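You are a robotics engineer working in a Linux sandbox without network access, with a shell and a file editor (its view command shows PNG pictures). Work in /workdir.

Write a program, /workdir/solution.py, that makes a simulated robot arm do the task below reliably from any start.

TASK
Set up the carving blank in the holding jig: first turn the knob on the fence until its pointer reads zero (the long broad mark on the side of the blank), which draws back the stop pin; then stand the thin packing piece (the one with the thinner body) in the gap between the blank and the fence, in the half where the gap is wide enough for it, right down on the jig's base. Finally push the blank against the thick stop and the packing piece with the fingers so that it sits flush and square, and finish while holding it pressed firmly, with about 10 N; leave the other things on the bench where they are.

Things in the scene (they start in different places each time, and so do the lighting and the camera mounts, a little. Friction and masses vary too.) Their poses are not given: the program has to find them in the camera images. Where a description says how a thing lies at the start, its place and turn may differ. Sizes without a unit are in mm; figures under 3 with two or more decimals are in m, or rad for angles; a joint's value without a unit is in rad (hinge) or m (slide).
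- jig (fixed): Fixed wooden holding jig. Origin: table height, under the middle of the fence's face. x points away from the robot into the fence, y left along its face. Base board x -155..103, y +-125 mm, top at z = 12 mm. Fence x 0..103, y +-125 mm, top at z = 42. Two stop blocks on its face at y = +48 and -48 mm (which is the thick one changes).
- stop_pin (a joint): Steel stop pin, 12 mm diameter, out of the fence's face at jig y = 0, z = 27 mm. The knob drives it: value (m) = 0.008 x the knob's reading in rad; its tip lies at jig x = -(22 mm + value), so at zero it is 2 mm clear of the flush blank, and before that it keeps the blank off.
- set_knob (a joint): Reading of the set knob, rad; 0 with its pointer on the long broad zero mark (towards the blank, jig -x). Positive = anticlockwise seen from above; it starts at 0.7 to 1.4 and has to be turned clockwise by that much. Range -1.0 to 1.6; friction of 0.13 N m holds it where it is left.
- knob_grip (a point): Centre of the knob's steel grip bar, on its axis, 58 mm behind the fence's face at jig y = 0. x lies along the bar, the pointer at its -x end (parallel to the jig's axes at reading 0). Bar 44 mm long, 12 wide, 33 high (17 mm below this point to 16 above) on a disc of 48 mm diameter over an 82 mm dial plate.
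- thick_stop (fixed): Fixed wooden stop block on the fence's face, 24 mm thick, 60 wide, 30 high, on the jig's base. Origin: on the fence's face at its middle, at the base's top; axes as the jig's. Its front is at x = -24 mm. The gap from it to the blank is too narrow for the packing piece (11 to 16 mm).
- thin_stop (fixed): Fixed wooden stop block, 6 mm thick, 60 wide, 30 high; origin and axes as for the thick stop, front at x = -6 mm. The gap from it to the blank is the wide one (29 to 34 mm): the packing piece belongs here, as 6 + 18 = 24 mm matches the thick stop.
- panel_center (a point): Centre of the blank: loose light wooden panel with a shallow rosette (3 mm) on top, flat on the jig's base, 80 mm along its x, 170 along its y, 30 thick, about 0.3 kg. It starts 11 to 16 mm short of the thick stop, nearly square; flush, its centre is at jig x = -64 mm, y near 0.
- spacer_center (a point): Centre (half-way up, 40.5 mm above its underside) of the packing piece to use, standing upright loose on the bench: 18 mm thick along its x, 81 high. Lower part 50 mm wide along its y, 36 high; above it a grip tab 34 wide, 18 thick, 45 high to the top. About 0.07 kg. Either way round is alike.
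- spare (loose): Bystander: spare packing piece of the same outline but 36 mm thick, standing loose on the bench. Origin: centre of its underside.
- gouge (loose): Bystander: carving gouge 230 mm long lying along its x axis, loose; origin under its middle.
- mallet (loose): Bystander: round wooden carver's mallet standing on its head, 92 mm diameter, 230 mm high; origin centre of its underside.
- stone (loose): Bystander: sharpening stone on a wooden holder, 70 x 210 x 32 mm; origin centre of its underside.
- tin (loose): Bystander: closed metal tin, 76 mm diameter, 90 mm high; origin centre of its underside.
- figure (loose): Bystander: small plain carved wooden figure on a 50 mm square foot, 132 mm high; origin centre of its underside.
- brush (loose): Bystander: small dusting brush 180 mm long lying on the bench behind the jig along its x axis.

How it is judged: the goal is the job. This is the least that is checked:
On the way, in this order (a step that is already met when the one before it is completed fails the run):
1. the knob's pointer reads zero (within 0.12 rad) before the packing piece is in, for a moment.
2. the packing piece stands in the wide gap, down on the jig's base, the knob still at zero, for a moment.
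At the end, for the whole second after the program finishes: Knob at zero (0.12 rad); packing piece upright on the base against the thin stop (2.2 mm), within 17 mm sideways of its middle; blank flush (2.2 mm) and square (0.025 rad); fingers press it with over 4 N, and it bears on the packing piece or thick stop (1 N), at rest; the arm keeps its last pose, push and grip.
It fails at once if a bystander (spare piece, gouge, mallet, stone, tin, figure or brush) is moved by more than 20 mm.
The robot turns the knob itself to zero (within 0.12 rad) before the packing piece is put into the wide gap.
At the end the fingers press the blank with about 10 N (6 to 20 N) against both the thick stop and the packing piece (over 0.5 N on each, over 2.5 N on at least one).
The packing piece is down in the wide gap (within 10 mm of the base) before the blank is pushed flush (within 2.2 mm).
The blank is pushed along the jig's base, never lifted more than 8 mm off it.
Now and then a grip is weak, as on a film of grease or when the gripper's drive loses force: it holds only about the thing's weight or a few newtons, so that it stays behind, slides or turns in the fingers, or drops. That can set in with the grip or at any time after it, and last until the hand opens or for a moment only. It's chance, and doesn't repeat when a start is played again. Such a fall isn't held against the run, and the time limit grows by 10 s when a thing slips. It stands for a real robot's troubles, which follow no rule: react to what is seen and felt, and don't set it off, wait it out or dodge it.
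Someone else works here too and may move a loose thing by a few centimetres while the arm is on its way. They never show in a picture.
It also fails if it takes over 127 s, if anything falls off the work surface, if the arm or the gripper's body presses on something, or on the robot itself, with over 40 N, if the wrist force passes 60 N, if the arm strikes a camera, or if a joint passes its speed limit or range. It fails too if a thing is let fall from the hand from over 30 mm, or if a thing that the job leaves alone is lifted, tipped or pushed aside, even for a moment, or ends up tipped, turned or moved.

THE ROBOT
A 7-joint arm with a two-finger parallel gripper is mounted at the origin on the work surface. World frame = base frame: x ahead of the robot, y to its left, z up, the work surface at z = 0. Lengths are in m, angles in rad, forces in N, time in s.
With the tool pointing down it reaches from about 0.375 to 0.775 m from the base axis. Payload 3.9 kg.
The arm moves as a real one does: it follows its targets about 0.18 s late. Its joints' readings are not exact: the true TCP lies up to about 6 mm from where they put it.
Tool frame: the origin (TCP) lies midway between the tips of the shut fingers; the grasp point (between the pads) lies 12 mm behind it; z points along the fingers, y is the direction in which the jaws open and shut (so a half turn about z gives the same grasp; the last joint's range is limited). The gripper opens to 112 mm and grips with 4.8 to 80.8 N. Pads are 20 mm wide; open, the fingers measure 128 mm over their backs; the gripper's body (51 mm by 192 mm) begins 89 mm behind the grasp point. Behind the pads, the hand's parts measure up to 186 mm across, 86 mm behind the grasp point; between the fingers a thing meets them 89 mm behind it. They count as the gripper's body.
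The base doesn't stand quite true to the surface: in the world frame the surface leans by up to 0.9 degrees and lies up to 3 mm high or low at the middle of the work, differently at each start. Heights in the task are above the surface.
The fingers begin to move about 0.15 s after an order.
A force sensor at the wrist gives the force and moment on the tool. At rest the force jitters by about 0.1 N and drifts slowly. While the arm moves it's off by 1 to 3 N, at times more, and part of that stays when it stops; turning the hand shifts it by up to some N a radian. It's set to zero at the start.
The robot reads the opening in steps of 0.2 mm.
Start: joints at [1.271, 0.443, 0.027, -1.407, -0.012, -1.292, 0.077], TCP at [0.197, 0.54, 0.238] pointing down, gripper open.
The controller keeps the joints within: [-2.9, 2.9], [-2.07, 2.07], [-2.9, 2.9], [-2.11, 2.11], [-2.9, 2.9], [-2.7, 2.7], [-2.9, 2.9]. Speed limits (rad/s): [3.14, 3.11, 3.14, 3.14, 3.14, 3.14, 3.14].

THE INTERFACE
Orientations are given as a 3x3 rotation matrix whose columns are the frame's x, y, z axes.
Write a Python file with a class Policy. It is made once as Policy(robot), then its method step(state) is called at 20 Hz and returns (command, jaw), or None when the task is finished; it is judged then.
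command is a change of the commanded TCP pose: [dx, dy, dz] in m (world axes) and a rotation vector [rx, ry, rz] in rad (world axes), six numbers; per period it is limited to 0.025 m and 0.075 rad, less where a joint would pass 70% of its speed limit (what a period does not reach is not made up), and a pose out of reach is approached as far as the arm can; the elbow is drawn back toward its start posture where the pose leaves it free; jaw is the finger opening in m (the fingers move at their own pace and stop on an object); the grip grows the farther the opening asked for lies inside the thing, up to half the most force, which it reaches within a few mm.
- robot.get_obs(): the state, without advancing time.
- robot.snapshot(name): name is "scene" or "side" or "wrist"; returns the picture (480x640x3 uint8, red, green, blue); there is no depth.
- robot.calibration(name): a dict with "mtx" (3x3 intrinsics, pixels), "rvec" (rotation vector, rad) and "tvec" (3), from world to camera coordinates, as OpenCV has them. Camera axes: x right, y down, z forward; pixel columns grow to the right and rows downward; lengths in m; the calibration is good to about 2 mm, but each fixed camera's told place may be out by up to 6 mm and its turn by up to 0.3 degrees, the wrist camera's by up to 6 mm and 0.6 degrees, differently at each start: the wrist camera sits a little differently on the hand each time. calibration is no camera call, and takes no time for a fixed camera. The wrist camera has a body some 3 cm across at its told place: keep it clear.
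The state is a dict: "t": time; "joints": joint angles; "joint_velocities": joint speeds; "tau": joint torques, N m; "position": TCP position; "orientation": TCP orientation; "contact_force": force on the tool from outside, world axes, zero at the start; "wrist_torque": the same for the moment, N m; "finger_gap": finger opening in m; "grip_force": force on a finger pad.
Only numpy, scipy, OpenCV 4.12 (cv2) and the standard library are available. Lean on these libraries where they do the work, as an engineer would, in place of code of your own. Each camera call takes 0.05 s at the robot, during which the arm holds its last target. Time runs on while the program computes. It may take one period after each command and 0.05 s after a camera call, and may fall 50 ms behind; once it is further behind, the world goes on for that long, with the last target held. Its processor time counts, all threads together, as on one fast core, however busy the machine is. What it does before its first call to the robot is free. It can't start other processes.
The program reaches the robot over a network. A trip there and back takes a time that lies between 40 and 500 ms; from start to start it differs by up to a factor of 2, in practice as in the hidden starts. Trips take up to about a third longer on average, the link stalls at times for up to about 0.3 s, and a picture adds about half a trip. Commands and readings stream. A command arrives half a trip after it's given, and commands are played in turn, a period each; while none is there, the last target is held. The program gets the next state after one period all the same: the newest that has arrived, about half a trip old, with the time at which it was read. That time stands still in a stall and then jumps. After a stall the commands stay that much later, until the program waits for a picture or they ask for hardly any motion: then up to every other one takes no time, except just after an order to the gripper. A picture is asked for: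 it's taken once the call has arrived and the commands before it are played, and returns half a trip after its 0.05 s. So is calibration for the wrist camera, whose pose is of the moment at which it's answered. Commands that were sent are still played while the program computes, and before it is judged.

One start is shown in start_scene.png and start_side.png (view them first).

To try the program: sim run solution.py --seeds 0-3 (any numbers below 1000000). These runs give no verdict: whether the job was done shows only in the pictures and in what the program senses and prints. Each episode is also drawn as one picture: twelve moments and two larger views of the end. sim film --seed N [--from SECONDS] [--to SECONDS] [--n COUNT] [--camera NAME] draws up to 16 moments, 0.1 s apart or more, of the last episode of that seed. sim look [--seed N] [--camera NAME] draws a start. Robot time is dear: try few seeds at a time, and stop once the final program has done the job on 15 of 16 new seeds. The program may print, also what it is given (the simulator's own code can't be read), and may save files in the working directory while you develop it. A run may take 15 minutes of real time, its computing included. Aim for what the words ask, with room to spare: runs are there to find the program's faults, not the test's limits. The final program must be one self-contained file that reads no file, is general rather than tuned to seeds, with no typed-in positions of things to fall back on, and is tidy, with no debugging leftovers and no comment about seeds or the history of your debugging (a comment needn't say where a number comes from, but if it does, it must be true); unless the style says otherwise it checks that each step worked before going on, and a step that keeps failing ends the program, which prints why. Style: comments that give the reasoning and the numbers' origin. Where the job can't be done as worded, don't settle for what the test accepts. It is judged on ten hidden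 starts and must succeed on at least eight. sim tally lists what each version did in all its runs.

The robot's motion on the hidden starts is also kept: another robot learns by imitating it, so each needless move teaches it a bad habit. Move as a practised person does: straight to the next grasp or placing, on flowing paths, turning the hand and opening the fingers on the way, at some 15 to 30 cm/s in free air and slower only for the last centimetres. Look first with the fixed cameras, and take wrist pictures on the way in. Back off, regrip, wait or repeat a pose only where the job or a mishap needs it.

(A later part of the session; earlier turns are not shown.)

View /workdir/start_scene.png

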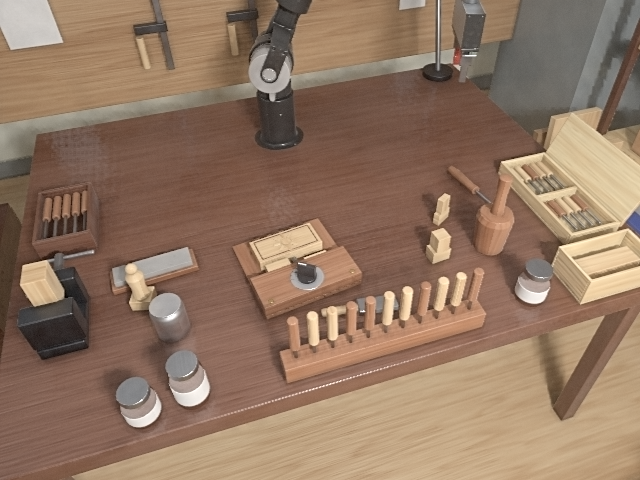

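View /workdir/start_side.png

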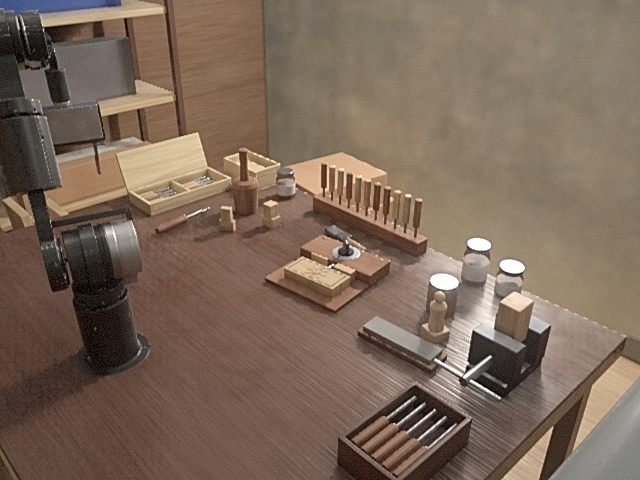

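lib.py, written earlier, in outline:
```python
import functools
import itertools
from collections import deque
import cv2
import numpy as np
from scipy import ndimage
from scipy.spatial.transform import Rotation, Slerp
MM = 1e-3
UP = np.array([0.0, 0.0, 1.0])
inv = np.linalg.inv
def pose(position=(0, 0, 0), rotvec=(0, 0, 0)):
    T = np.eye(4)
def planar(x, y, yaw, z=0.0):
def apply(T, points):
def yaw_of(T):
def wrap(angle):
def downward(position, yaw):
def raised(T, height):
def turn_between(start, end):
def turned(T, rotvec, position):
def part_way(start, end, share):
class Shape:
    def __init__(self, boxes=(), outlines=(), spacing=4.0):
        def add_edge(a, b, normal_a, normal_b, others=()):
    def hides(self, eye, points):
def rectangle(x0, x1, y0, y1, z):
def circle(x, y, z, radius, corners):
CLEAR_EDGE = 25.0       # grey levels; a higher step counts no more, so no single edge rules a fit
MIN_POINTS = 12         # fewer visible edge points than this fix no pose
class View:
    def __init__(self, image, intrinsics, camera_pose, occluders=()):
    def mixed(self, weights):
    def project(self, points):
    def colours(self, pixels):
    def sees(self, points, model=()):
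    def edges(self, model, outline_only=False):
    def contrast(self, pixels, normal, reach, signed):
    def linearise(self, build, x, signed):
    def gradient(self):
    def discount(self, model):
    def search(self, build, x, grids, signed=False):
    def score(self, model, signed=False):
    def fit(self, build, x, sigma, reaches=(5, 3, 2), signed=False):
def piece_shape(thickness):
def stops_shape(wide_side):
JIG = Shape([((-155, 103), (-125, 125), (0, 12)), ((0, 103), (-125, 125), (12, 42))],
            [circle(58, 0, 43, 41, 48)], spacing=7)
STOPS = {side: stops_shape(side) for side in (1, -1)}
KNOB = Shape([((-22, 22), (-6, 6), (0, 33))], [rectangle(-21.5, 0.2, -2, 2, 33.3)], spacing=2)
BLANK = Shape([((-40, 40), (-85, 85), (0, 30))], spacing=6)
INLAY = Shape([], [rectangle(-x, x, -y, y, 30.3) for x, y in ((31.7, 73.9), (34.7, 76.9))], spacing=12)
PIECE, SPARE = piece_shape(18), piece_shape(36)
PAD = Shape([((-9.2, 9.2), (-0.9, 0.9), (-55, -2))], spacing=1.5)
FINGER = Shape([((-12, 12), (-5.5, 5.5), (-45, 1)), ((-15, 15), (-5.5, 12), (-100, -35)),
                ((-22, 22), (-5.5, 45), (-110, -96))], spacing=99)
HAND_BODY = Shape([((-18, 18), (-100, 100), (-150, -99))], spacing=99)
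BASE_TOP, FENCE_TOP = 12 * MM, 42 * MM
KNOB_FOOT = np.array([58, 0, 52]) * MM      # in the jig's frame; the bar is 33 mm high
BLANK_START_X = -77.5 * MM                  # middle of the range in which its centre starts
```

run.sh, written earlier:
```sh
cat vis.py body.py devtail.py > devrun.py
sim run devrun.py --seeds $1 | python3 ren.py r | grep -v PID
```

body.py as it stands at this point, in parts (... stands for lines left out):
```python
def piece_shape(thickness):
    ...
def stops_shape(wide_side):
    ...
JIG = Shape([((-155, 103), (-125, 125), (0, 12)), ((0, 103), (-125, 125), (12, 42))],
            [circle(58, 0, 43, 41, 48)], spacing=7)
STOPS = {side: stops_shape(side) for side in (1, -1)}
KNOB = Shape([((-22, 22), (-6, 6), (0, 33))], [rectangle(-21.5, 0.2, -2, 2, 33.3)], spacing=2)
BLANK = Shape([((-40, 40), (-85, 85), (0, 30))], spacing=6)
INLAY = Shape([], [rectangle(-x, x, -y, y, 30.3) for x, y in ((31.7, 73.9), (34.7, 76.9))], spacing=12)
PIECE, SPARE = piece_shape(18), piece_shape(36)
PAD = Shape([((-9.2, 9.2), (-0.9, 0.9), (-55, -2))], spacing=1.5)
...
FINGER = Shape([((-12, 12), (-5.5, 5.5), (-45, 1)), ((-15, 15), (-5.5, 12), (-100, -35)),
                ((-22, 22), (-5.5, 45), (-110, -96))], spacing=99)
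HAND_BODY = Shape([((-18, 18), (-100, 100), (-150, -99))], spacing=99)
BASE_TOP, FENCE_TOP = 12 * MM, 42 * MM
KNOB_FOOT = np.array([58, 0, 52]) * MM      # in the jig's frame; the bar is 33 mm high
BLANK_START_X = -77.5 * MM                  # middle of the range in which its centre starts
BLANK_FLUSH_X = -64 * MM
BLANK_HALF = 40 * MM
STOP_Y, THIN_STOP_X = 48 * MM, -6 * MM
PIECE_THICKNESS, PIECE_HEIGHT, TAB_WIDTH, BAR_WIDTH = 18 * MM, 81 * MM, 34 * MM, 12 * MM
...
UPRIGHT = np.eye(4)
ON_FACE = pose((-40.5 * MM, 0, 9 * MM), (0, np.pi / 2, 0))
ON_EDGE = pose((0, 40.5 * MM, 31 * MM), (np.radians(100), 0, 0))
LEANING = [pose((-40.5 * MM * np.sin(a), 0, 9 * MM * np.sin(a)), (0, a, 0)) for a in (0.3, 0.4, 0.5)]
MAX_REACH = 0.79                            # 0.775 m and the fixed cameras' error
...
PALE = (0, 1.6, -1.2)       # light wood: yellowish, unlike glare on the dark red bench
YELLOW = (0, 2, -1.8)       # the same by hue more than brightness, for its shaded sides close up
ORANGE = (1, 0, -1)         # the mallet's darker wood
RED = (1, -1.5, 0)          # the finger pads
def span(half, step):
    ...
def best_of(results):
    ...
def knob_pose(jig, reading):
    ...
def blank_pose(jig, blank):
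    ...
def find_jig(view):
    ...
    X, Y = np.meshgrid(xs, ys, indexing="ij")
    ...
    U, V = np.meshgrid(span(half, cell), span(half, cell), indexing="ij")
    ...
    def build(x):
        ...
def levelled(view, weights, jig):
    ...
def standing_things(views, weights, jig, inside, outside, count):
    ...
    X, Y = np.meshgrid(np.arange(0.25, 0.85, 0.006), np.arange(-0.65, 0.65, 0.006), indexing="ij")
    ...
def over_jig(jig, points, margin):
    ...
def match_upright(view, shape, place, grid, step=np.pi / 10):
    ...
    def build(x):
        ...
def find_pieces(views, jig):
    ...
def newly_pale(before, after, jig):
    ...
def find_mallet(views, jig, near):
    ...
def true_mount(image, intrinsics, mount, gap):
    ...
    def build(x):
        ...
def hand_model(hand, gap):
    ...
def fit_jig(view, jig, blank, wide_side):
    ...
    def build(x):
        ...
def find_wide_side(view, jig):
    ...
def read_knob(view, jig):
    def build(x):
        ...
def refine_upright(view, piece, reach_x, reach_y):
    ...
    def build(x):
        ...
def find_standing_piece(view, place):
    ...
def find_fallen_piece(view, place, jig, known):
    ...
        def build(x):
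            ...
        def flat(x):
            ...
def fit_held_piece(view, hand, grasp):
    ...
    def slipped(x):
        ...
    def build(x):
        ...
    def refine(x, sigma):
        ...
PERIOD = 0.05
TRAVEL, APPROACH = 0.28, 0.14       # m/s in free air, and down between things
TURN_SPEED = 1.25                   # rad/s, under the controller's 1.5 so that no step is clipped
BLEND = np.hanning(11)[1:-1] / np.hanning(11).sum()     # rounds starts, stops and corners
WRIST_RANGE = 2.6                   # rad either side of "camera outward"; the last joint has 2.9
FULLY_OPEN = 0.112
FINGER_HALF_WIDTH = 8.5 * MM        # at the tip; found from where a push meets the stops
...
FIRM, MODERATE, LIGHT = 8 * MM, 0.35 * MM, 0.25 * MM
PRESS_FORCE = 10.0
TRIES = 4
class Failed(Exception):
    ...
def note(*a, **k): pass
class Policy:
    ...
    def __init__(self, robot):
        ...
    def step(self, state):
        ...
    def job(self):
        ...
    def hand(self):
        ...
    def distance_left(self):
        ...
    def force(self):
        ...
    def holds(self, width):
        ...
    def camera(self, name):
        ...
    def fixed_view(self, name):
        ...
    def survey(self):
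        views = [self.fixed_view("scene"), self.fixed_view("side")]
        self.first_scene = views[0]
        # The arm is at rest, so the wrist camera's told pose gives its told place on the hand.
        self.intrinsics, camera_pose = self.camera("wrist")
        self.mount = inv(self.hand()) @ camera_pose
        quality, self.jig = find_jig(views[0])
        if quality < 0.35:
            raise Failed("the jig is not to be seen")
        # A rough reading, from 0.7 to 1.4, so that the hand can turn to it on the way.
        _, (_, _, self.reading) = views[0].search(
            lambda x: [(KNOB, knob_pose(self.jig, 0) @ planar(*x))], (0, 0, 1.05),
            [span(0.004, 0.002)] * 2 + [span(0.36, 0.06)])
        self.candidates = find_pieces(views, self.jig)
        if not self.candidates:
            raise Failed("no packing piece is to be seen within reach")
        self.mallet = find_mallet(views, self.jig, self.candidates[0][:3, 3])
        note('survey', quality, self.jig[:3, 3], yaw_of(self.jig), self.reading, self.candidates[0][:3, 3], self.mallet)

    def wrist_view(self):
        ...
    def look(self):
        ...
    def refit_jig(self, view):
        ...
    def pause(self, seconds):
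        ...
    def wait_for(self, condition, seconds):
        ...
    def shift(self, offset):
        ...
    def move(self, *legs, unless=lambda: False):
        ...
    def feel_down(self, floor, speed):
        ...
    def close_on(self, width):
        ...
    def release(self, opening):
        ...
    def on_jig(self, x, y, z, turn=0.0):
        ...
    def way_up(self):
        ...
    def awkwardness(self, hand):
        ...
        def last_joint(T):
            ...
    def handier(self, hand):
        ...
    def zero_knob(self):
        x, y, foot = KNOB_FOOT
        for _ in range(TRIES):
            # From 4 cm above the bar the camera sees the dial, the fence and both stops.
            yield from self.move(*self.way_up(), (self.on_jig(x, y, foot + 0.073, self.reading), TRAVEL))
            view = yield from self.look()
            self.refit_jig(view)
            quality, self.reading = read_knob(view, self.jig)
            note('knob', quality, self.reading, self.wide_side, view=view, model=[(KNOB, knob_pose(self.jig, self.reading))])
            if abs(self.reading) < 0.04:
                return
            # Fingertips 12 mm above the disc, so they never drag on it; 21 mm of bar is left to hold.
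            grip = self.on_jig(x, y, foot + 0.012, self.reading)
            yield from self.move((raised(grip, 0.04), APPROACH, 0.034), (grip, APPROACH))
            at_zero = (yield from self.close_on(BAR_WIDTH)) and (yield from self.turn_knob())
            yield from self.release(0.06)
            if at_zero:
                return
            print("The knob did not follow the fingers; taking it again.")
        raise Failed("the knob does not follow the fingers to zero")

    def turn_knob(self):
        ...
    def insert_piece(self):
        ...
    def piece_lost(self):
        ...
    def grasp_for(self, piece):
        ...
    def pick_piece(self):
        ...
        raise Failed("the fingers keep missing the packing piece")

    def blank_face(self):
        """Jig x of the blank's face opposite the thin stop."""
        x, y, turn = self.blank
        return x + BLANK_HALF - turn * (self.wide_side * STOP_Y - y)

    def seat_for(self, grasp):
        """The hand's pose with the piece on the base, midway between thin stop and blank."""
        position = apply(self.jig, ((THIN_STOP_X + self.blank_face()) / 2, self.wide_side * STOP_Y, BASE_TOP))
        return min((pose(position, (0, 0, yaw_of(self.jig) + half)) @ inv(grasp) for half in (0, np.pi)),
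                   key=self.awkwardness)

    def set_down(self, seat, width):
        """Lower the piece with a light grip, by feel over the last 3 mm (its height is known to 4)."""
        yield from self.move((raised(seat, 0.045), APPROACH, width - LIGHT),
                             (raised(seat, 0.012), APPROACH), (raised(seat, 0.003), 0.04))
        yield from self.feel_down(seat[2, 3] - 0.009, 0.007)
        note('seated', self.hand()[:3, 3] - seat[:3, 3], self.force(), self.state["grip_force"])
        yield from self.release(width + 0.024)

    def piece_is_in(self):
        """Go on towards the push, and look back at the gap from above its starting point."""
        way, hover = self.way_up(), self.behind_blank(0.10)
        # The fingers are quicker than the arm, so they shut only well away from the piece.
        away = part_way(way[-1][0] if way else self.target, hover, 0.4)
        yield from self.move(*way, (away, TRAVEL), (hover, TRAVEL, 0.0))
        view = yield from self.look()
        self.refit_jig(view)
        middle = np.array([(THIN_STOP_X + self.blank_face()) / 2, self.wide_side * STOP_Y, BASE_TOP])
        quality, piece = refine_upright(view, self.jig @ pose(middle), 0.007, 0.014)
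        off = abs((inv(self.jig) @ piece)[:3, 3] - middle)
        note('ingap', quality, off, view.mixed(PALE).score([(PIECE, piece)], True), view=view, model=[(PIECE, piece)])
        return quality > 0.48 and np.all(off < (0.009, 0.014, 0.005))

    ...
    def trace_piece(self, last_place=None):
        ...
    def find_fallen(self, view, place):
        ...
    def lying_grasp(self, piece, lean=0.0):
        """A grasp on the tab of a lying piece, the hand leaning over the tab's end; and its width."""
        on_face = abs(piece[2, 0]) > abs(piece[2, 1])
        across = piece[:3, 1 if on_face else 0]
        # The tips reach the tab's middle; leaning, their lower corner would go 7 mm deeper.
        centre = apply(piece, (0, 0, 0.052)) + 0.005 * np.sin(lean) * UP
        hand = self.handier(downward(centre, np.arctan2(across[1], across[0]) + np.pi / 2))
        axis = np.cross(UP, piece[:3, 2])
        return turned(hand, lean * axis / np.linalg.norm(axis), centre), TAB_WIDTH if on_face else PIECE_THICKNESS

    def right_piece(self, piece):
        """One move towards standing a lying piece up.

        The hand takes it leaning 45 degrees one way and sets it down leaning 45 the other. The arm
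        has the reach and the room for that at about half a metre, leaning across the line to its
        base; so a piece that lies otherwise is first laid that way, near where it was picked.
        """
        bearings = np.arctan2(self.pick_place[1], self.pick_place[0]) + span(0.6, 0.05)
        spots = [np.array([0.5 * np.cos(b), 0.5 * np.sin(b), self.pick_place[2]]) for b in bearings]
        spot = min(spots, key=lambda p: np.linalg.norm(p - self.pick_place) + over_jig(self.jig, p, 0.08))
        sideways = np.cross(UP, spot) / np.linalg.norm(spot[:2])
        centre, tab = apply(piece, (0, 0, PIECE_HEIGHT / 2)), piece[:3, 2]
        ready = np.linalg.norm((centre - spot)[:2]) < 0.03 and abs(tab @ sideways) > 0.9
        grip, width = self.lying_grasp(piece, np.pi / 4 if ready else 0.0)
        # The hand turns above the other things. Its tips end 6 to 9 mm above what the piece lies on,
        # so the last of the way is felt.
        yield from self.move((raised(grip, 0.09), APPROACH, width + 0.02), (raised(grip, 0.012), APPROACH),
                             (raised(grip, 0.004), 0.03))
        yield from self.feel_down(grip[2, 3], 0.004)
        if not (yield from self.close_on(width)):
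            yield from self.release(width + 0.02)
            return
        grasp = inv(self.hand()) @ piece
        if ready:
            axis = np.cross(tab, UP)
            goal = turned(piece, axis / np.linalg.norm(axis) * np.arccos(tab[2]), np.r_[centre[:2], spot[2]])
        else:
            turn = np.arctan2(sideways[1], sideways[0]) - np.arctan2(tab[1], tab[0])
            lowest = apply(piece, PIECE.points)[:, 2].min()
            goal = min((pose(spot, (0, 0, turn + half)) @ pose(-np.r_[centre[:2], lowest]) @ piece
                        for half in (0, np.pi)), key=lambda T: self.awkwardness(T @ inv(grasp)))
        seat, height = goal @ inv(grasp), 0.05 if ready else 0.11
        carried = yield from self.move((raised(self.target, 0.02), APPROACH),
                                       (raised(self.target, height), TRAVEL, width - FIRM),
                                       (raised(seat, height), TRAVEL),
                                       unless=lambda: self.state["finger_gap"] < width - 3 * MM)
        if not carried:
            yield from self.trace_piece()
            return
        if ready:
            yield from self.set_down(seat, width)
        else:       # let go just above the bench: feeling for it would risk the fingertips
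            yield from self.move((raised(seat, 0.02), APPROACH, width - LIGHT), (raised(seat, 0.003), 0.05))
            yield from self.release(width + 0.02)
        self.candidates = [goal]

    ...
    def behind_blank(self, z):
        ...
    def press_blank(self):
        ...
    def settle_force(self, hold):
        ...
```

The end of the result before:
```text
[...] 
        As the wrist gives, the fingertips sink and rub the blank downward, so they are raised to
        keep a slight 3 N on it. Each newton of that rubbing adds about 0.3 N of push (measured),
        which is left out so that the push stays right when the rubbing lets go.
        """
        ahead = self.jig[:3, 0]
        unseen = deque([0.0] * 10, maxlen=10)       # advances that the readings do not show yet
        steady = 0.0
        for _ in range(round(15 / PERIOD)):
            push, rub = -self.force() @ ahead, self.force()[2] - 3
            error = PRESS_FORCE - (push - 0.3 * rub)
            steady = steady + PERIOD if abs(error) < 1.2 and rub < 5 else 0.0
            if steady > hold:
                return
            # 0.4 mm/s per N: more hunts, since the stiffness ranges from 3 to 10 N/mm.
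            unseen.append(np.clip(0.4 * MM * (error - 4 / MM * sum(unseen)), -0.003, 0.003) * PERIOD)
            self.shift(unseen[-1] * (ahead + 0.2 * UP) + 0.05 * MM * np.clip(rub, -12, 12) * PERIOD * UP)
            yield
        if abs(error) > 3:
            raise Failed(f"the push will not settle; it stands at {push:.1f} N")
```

```bash
cd /workdir && cat devtail.py | head -60; python3 - <<'E'
import pickle,glob
for f in sorted(glob.glob('data/r_*.pkl')):
    try:
        d=pickle.load(open(f,'rb'))
    except Exception as e: print(f,e); continue
    print(f,type(d), list(d.keys()) if isinstance(d,dict) else len(d)); break
E
cat show.py
```

```bash
cd /workdir && sim tally | tail -60; python3 -m pyflakes --version; awk 'length>105{print FILENAME": "FNR": "length}' vis.py body.py
```

```text


# ---- development logging
import os, pickle
_N=[];_L=[];_P=[None]
def _f(a):
    if a is None or isinstance(a,(str,bool)): return str(a)
    return np.array2string(np.asarray(a,float),precision=4,suppress_small=True)
def _save(): 
    with open(f'data/tmp_{os.getpid()}.pkl','wb') as f: pickle.dump((_N,_L,_P[1:]),f)
def note(name,*a,view=None,model=None):
    t=_P[0].state['t']; print('%.1f'%t,name,*map(_f,a))
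    if view is not None: _N.append((name,len(_P)-2,view.edges(model)[1]))
_Base=Policy
class _Robot:
    def __init__(s,r): s.r=r
    def get_obs(s): return s.r.get_obs()
    def calibration(s,n): return s.r.calibration(n)
    def snapshot(s,n):
        im=s.r.snapshot(n); p=_P[0]
        _P.append(dict(name=n,im=im,st=s.r.get_obs(),cal=None if n=='wrist' else s.r.calibration(n),mount=p.mount,K=p.intrinsics,jig=p.jig,blank=p.blank,side=p.wide_side)); return im
class Policy(_Base):
    def __init__(s,r): super().__init__(_Robot(r)); _P[0]=s; print('PID',os.getpid()); s.extra=0; s.np_=0
    def step(s,st):
        if s.extra: out=None
        else: out=super().step(st)
        _L.append((st,s.target,s.jaw))
        if len(_P)!=s.np_ or out is None or (len(_L)%4==0 and np.linalg.norm(st['contact_force'])>25): s.np_=len(_P); _save()
        if out is None and s.extra<25:
            s.extra+=1
            if s.extra==25: note('after',st['contact_force']-s.force_zero); _save()
            return np.zeros(6),s.jaw
        return out
data/r_0.pkl <class 'tuple'> 3
import sys;from dev import *
N,L,P=pickle.load(open(f'data/r_{sys.argv[1]}.pkl','rb'))
ims={}
for i,p in enumerate(P):
    if p['name']=='wrist' or i>1: ims[i]=cv2.resize(p['im'][:400],None,fx=1.5,fy=1.5,interpolation=cv2.INTER_CUBIC)
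for name,i,px in N:
    for q in px: cv2.circle(ims[i],tuple(np.rint(((q+.5)*1.5-.5)*16).astype(int)),14,(0,255,0) if name=='jig' else (0,0,255),-1,cv2.LINE_AA,4)
n=2 if len(ims)<7 else 3
g=grid(ims.values(),n);cv2.imwrite('v.png',g)
```

```text
versions 1-2: 18 runs
version 3, probe1.py: 1 runs, on seeds 0; peak wrist force 60 N, highest fall 0 mm, largest shift of a thing to be left alone 0 mm
version 4, probe1.py: 1 runs, on seeds 0; peak wrist force 24 N, highest fall 0 mm, largest shift of a thing to be left alone 0 mm
version 5, devrun.py: 1 runs, on seeds 0; peak wrist force 37 N, highest fall 0 mm, largest shift of a thing to be left alone 0 mm
version 6, devrun.py: 6 runs, on seeds 1-6; peak wrist force 56 N, highest fall 0 mm, largest shift of a thing to be left alone 14 mm
version 7, devrun.py: 6 runs, on seeds 7-12; peak wrist force 60 N, highest fall 0 mm, largest shift of a thing to be left alone 0 mm
version 8, devrun.py: 6 runs, on seeds 2,9,13-16; peak wrist force 35 N, highest fall 0 mm, largest shift of a thing to be left alone 0 mm
version 9, devdrop.py: 1 runs, on seeds 17; peak wrist force 27 N, highest fall 70 mm, largest shift of a thing to be left alone 0 mm
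version 10, devdrop18.py: 1 runs, on seeds 18; peak wrist force 24 N, highest fall 1 mm, largest shift of a thing to be left alone 0 mm
version 11, devdrop19.py: 1 runs, on seeds 19; peak wrist force 29 N, highest fall 60 mm, largest shift of a thing to be left alone 0 mm
version 12, devdrop20.py: 1 runs, on seeds 20; peak wrist force 30 N, highest fall 38 mm, largest shift of a thing to be left alone 0 mm
version 13, devdrop19.py: 1 runs, on seeds 19; peak wrist force 30 N, highest fall 61 mm, largest shift of a thing to be left alone 0 mm
version 14, devdrop21.py: 1 runs, on seeds 21; peak wrist force 32 N, highest fall 0 mm, largest shift of a thing to be left alone 0 mm
The program as it stands hasn't run.
4.1.0 Python 3.13.15 on Linux
body.py: 306: 106
body.py: 440: 120
body.py: 471: 129
body.py: 577: 125
body.py: 694: 110
body.py: 717: 118
body.py: 749: 114
body.py: 760: 106
body.py: 767: 107
body.py: 776: 109
body.py: 793: 108
body.py: 813: 116
body.py: 818: 106
```

```bash
cd /workdir && cat run.sh; ls *.log *.txt 2>/dev/null; grep -rh " knob " /tmp/bash_jobs.*/*/stdout 2>/dev/null | grep -E '^[0-9.]+ knob' | awk 'NF>=5{print $3}' | sort -n | head -8; grep -rh " knob " /tmp/bash_jobs.*/*/stdout 2>/dev/null | grep -E '^[0-9.]+ knob' | wc -l
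```

```text
cat vis.py body.py devtail.py > devrun.py
sim run devrun.py --seeds $1 | python3 ren.py r | grep -v -e PID -e drawn
0
```

```bash
cd /workdir && cat vis.py body.py > lib.py && cat > kq.py <<'E'
import pickle,glob,numpy as np
from lib import *
for f in sorted(glob.glob('data/r_*.pkl')):
    N,L,P=pickle.load(open(f,'rb'))
    W=[p for p in P if p['name']=='wrist']
    if len(W)<2 or 'K' not in W[0]: continue
    p,q=W[0],W[1]
    T=pose(p['st']['position']);T[:3,:3]=p['st']['orientation']
    v=View(p['im'],p['K'],T@q['mount'],hand_model(T,p['st']['finger_gap']))
    print(f,np.round(read_knob(v,q['jig']),3))
E
python3 kq.py
```

```text
data/r_0.pkl [0.671 0.813]
data/r_1.pkl [0.772 1.017]
data/r_10.pkl [0.867 1.353]
data/r_11.pkl [0.778 1.26 ]
data/r_12.pkl [0.817 1.02 ]
data/r_13.pkl [0.753 1.   ]
data/r_14.pkl [0.734 1.069]
data/r_15.pkl [0.883 1.323]
data/r_16.pkl [0.861 1.39 ]
data/r_17.pkl [0.8   0.722]
data/r_18.pkl [0.734 0.715]
data/r_19.pkl [0.81  1.144]
data/r_2.pkl [0.867 1.142]
data/r_20.pkl [0.917 1.257]
data/r_21.pkl [0.734 1.192]
data/r_3.pkl [0.933 1.365]
data/r_4.pkl [0.677 0.969]
data/r_5.pkl [0.791 1.297]
data/r_6.pkl [0.684 1.253]
data/r_7.pkl [0.741 1.101]
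data/r_8.pkl [0.717 0.993]
data/r_9.pkl [0.778 1.259]
```

```bash
cd /workdir && python3 - <<'E'
s=open('body.py').read()
def rep(a,b):
    global s
    assert s.count(a)==1,a
    s=s.replace(a,b)
rep("""            if abs(self.reading) < 0.04:
""","""            if quality < 0.35:
                raise Failed("the knob's bar does not fit the wrist picture")
            if abs(self.reading) < 0.04:
""")
rep("""        position = apply(self.jig, ((THIN_STOP_X + self.blank_face()) / 2, self.wide_side * STOP_Y, BASE_TOP))
        return min((pose(position, (0, 0, yaw_of(self.jig) + half)) @ inv(grasp) for half in (0, np.pi)),
                   key=self.awkwardness)
""","""        place, yaw = apply(self.jig, self.gap_middle()), yaw_of(self.jig)
        return min((pose(place, (0, 0, yaw + half)) @ inv(grasp) for half in (0, np.pi)),
                   key=self.awkwardness)
""")
rep("""    def seat_for(self, grasp):
        \"\"\"The hand's pose with the piece on the base, midway between thin stop and blank.\"\"\"
""","""    def gap_middle(self):
        \"\"\"The point on the base midway between thin stop and blank, in the jig's frame.\"\"\"
        return np.array([(THIN_STOP_X + self.blank_face()) / 2, self.wide_side * STOP_Y, BASE_TOP])

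    def seat_for(self, grasp):
        \"\"\"The hand's pose with the piece standing in the middle of the wide gap.\"\"\"
""")
rep("""        middle = np.array([(THIN_STOP_X + self.blank_face()) / 2, self.wide_side * STOP_Y, BASE_TOP])
""","""        middle = self.gap_middle()
""")
rep("""        return turned(hand, lean * axis / np.linalg.norm(axis), centre), TAB_WIDTH if on_face else PIECE_THICKNESS
""","""        width = TAB_WIDTH if on_face else PIECE_THICKNESS
        return turned(hand, lean * axis / np.linalg.norm(axis), centre), width
""")
rep("""        spot = min(spots, key=lambda p: np.linalg.norm(p - self.pick_place) + over_jig(self.jig, p, 0.08))
""","""        spot = min(spots,
                   key=lambda p: np.linalg.norm(p - self.pick_place) + over_jig(self.jig, p, 0.08))
""")
rep("""        yield from self.move((raised(grip, 0.09), APPROACH, width + 0.02), (raised(grip, 0.012), APPROACH),
                             (raised(grip, 0.004), 0.03))
""","""        yield from self.move((raised(grip, 0.09), APPROACH, width + 0.02),
                             (raised(grip, 0.012), APPROACH), (raised(grip, 0.004), 0.03))
""")
rep("""            axis = np.cross(tab, UP)
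            goal = turned(piece, axis / np.linalg.norm(axis) * np.arccos(tab[2]), np.r_[centre[:2], spot[2]])
""","""            axis = np.cross(tab, UP) / np.linalg.norm(tab[:2])
            goal = turned(piece, axis * np.arccos(tab[2]), np.r_[centre[:2], spot[2]])
""")
rep("""            yield from self.move((raised(seat, 0.02), APPROACH, width - LIGHT), (raised(seat, 0.003), 0.05))
""","""            yield from self.move((raised(seat, 0.02), APPROACH, width - LIGHT),
                                 (raised(seat, 0.003), 0.05))
""")
rep("""        \"\"\"Lower the piece with a light grip, by feel over the last 3 mm (its height is known to 4).\"\"\"
""","""        \"\"\"Lower the piece with a light grip; the end by feel, as the height is a few mm unsure.\"\"\"
""")
open('body.py','w').write(s)
E
cat > build.sh <<'E'
cat vis.py body.py | grep -vE '^\s*note\(|^def note' > solution.py
python3 -m pyflakes solution.py
awk 'length>105{print FILENAME": "FNR": "length}' solution.py
E
bash build.sh; grep -n -B4 "^class Policy" solution.py; sim run solution.py --seeds 100-103
```

```text
solution.py: 1078: 106
620-class Failed(Exception):
621-    """The job cannot go on; the message says why."""
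622-
623-
624:class Policy:
seed 100: ran (31.97 s, 1.29 s of it while the program computed)
  peaks (forces smoothed over 0.04 s; joint_speed as a share of its limit): {'wrist_N': 28.78, 'joint_speed': 0.39}
  printed:
    Done: knob at 0.029 rad, blank 0.0 mm from flush and -0.000 rad from square, pressed with 9.0 N (3.2 N downward).
seed 101: ran (34.78 s, 0.85 s of it while the program computed)
  peaks (forces smoothed over 0.04 s; joint_speed as a share of its limit): {'wrist_N': 30.18, 'joint_speed': 0.37}
  printed:
    Done: knob at 0.009 rad, blank 0.3 mm from flush and -0.001 rad from square, pressed with 9.0 N (3.0 N downward).
seed 102: ran (35.79 s, 1.46 s of it while the program computed)
  peaks (forces smoothed over 0.04 s; joint_speed as a share of its limit): {'wrist_N': 31.11, 'joint_speed': 0.37}; upsets: ['spacer was moved 26 mm at 4.6 s']
  printed:
    Done: knob at -0.004 rad, blank 0.1 mm from flush and -0.000 rad from square, pressed with 9.7 N (4.5 N downward).
seed 103: ran (34.28 s, 0.82 s of it while the program computed)
  peaks (forces smoothed over 0.04 s; joint_speed as a share of its limit): {'wrist_N': 31.37, 'joint_speed': 0.35}; upsets: ['spacer was moved 18 mm at 4.1 s']
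  printed:
    Done: knob at 0.012 rad, blank 0.2 mm from flush and -0.004 rad from square, pressed with 8.5 N (1.6 N downward).
seed 100 drawn, picture: /workdir/pics/film_49_100.png
seed 101 drawn, picture: /workdir/pics/film_49_101.png
seed 102 drawn, picture: /workdir/pics/film_49_102.png
seed 103 drawn, picture: /workdir/pics/film_49_103.png
4 run
```

View /workdir/pics/film_49_102.png

```bash
cd /workdir && sed -n 1078p solution.py; cat ends.py
```

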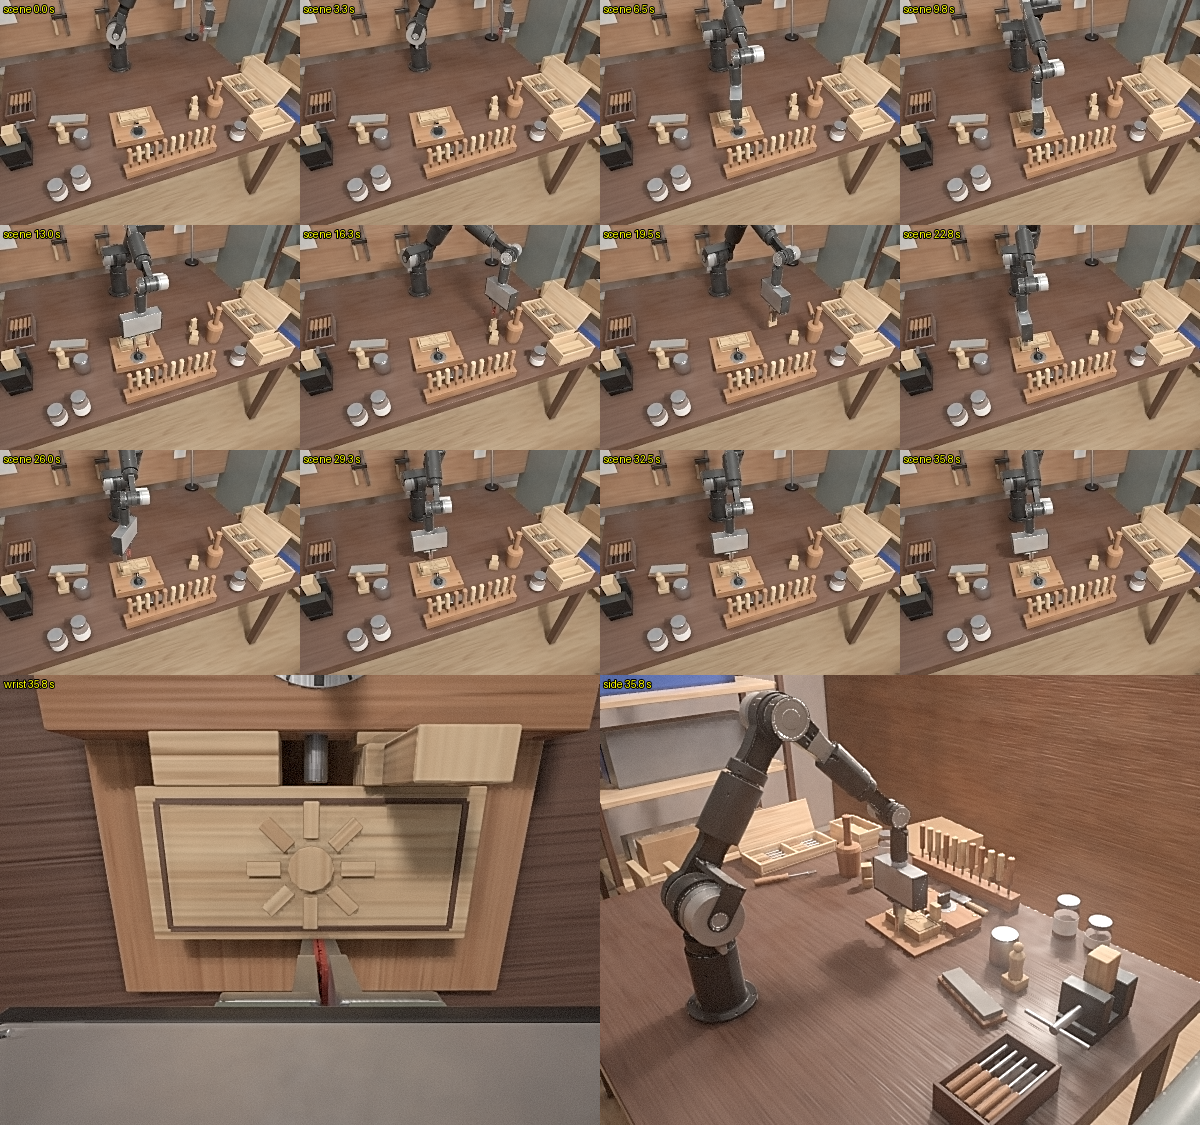

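```text
            raise Failed(f"the blank sticks {short / MM:.1f} mm short of flush and {askew:.3f} rad askew")
import sys
from dev import *; from lib import *
out=[]
for s in sys.argv[1:]:
    N,L,P=pickle.load(open(f'data/r_{s}.pkl','rb'))
    out.append(cv2.resize(P[-1]['im'][35:150,110:570],None,fx=2.1,fy=2.1,interpolation=cv2.INTER_CUBIC))
cv2.imwrite('v.png',grid(out,2))
```

```bash
cd /workdir && sim run solution.py --seeds 104-107 | grep -v drawn
```

```text
seed 104: ran (34.09 s, 1.16 s of it while the program computed)
  peaks (forces smoothed over 0.04 s; joint_speed as a share of its limit): {'wrist_N': 30.56, 'joint_speed': 0.36}
  printed:
    Done: knob at -0.000 rad, blank 0.6 mm from flush and -0.002 rad from square, pressed with 9.1 N (3.3 N downward).
seed 105: ran (35.06 s, 1.14 s of it while the program computed)
  peaks (forces smoothed over 0.04 s; joint_speed as a share of its limit): {'wrist_N': 32.84, 'joint_speed': 0.37}; upsets: ['spacer was moved 29 mm at 4.3 s']
  printed:
    Done: knob at 0.017 rad, blank -0.0 mm from flush and 0.000 rad from square, pressed with 10.8 N (7.0 N downward).
seed 106: ran (34.09 s, 1.13 s of it while the program computed)
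  peaks (forces smoothed over 0.04 s; joint_speed as a share of its limit): {'wrist_N': 27.24, 'joint_speed': 0.35}
  printed:
    Done: knob at -0.006 rad, blank 0.1 mm from flush and -0.002 rad from square, pressed with 9.2 N (4.0 N downward).
seed 107: ran (37.07 s, 1.05 s of it while the program computed)
  peaks (forces smoothed over 0.04 s; joint_speed as a share of its limit): {'wrist_N': 25.92, 'joint_speed': 0.37}
  printed:
    Done: knob at -0.009 rad, blank 0.1 mm from flush and 0.000 rad from square, pressed with 9.5 N (4.0 N downward).
4 run
```

```bash
cd /workdir && sim run solution.py --seeds 108-111 | grep -v drawn
```

```text
seed 108: ran (36.0 s, 1.18 s of it while the program computed)
  peaks (forces smoothed over 0.04 s; joint_speed as a share of its limit): {'wrist_N': 33.01, 'joint_speed': 0.37}; upsets: ['spacer was moved 27 mm at 4.2 s']
  printed:
    Done: knob at -0.009 rad, blank 0.1 mm from flush and 0.001 rad from square, pressed with 10.1 N (4.8 N downward).
seed 109: ran (31.9 s, 1.35 s of it while the program computed)
  peaks (forces smoothed over 0.04 s; joint_speed as a share of its limit): {'wrist_N': 38.82, 'joint_speed': 0.39}
  printed:
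    Done: knob at -0.011 rad, blank 0.0 mm from flush and 0.001 rad from square, pressed with 9.2 N (3.7 N downward).
seed 110: ran (33.72 s, 1.11 s of it while the program computed)
  peaks (forces smoothed over 0.04 s; joint_speed as a share of its limit): {'wrist_N': 33.85, 'joint_speed': 0.37}
  printed:
    Done: knob at -0.008 rad, blank 0.1 mm from flush and 0.002 rad from square, pressed with 9.8 N (4.6 N downward).
seed 111: ran (33.18 s, 1.05 s of it while the program computed)
  peaks (forces smoothed over 0.04 s; joint_speed as a share of its limit): {'wrist_N': 24.16, 'joint_speed': 0.37}
  printed:
    Done: knob at 0.014 rad, blank 0.1 mm from flush and 0.002 rad from square, pressed with 9.4 N (3.9 N downward).
4 run
```

```bash
cd /workdir && sim run solution.py --seeds 112-115 | grep -v drawn; sim tally | tail -3; ls pics | grep -E '_1[01][0-9]\.png'
```

```text
seed 112: ran (32.27 s, 1.17 s of it while the program computed)
  peaks (forces smoothed over 0.04 s; joint_speed as a share of its limit): {'wrist_N': 36.02, 'joint_speed': 0.36}
  printed:
    Done: knob at 0.029 rad, blank 0.5 mm from flush and -0.001 rad from square, pressed with 9.7 N (4.4 N downward).
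seed 113: ran (36.95 s, 1.13 s of it while the program computed)
  peaks (forces smoothed over 0.04 s; joint_speed as a share of its limit): {'wrist_N': 31.89, 'joint_speed': 0.36}
  printed:
    Done: knob at 0.002 rad, blank 0.1 mm from flush and 0.001 rad from square, pressed with 9.4 N (3.5 N downward).
seed 114: ran (34.23 s, 1.03 s of it while the program computed)
  peaks (forces smoothed over 0.04 s; joint_speed as a share of its limit): {'wrist_N': 32.18, 'joint_speed': 0.37}
  printed:
    Done: knob at 0.004 rad, blank 0.1 mm from flush and 0.001 rad from square, pressed with 9.0 N (3.0 N downward).
seed 115: ran (32.28 s, 1.06 s of it while the program computed)
  peaks (forces smoothed over 0.04 s; joint_speed as a share of its limit): {'wrist_N': 28.12, 'joint_speed': 0.37}
  printed:
    Done: knob at -0.009 rad, blank 0.1 mm from flush and 0.001 rad from square, pressed with 9.8 N (6.1 N downward).
4 run
version 13, devdrop19.py: 1 runs, on seeds 19; peak wrist force 30 N, highest fall 61 mm, largest shift of a thing to be left alone 0 mm
version 14, devdrop21.py: 1 runs, on seeds 21; peak wrist force 32 N, highest fall 0 mm, largest shift of a thing to be left alone 0 mm
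version 15, solution.py as it stands: 16 runs, on seeds 100-115; peak wrist force 39 N, highest fall 0 mm, largest shift of a thing to be left alone 0 mm
film_49_100.png
film_49_101.png
film_49_102.png
film_49_103.png
film_53_104.png
film_53_105.png
film_53_106.png
film_53_107.png
film_57_108.png
film_57_109.png
film_57_110.png
film_57_111.png
film_61_112.png
film_61_113.png
film_61_114.png
film_61_115.png
```

```bash
cd /workdir && python3 - <<'E'
import cv2,glob,numpy as np
o=[]
for s in range(100,116):
    im=cv2.imread(glob.glob(f'pics/film_*_{s}.png')[0])[675:1010,60:590].copy()
    cv2.putText(im,str(s),(5,325),0,0.8,(0,255,255),2); o.append(im)
cv2.imwrite('v.png',np.vstack([np.hstack(o[i:i+4]) for i in range(0,16,4)]))
E
grep -niE 'seed|debug|note\(|open\(|pickle' solution.py
```

View /workdir/v.png

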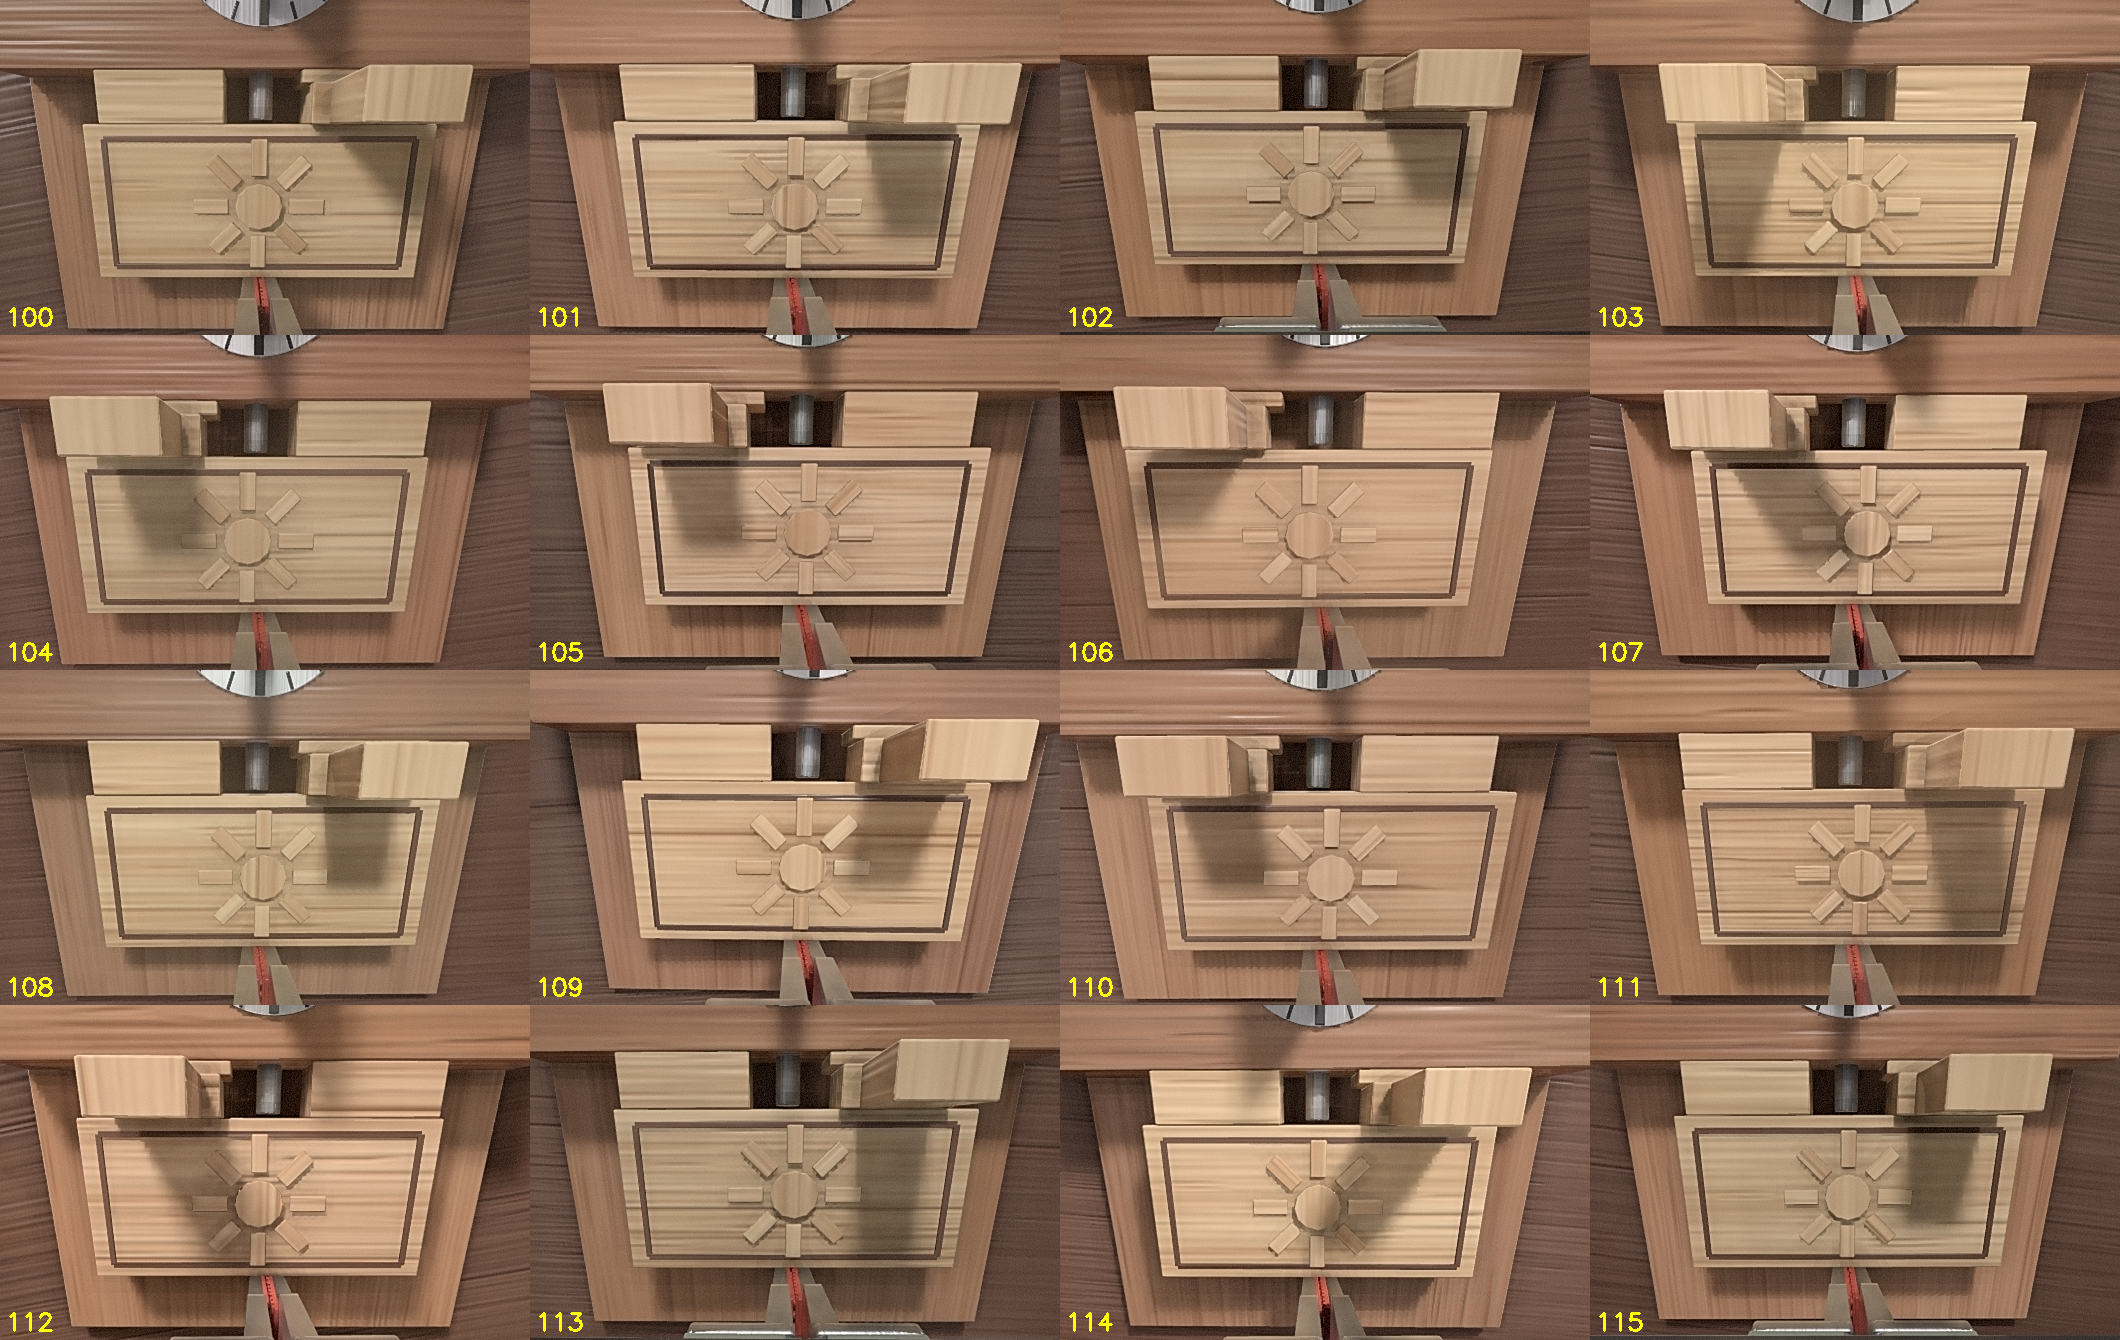

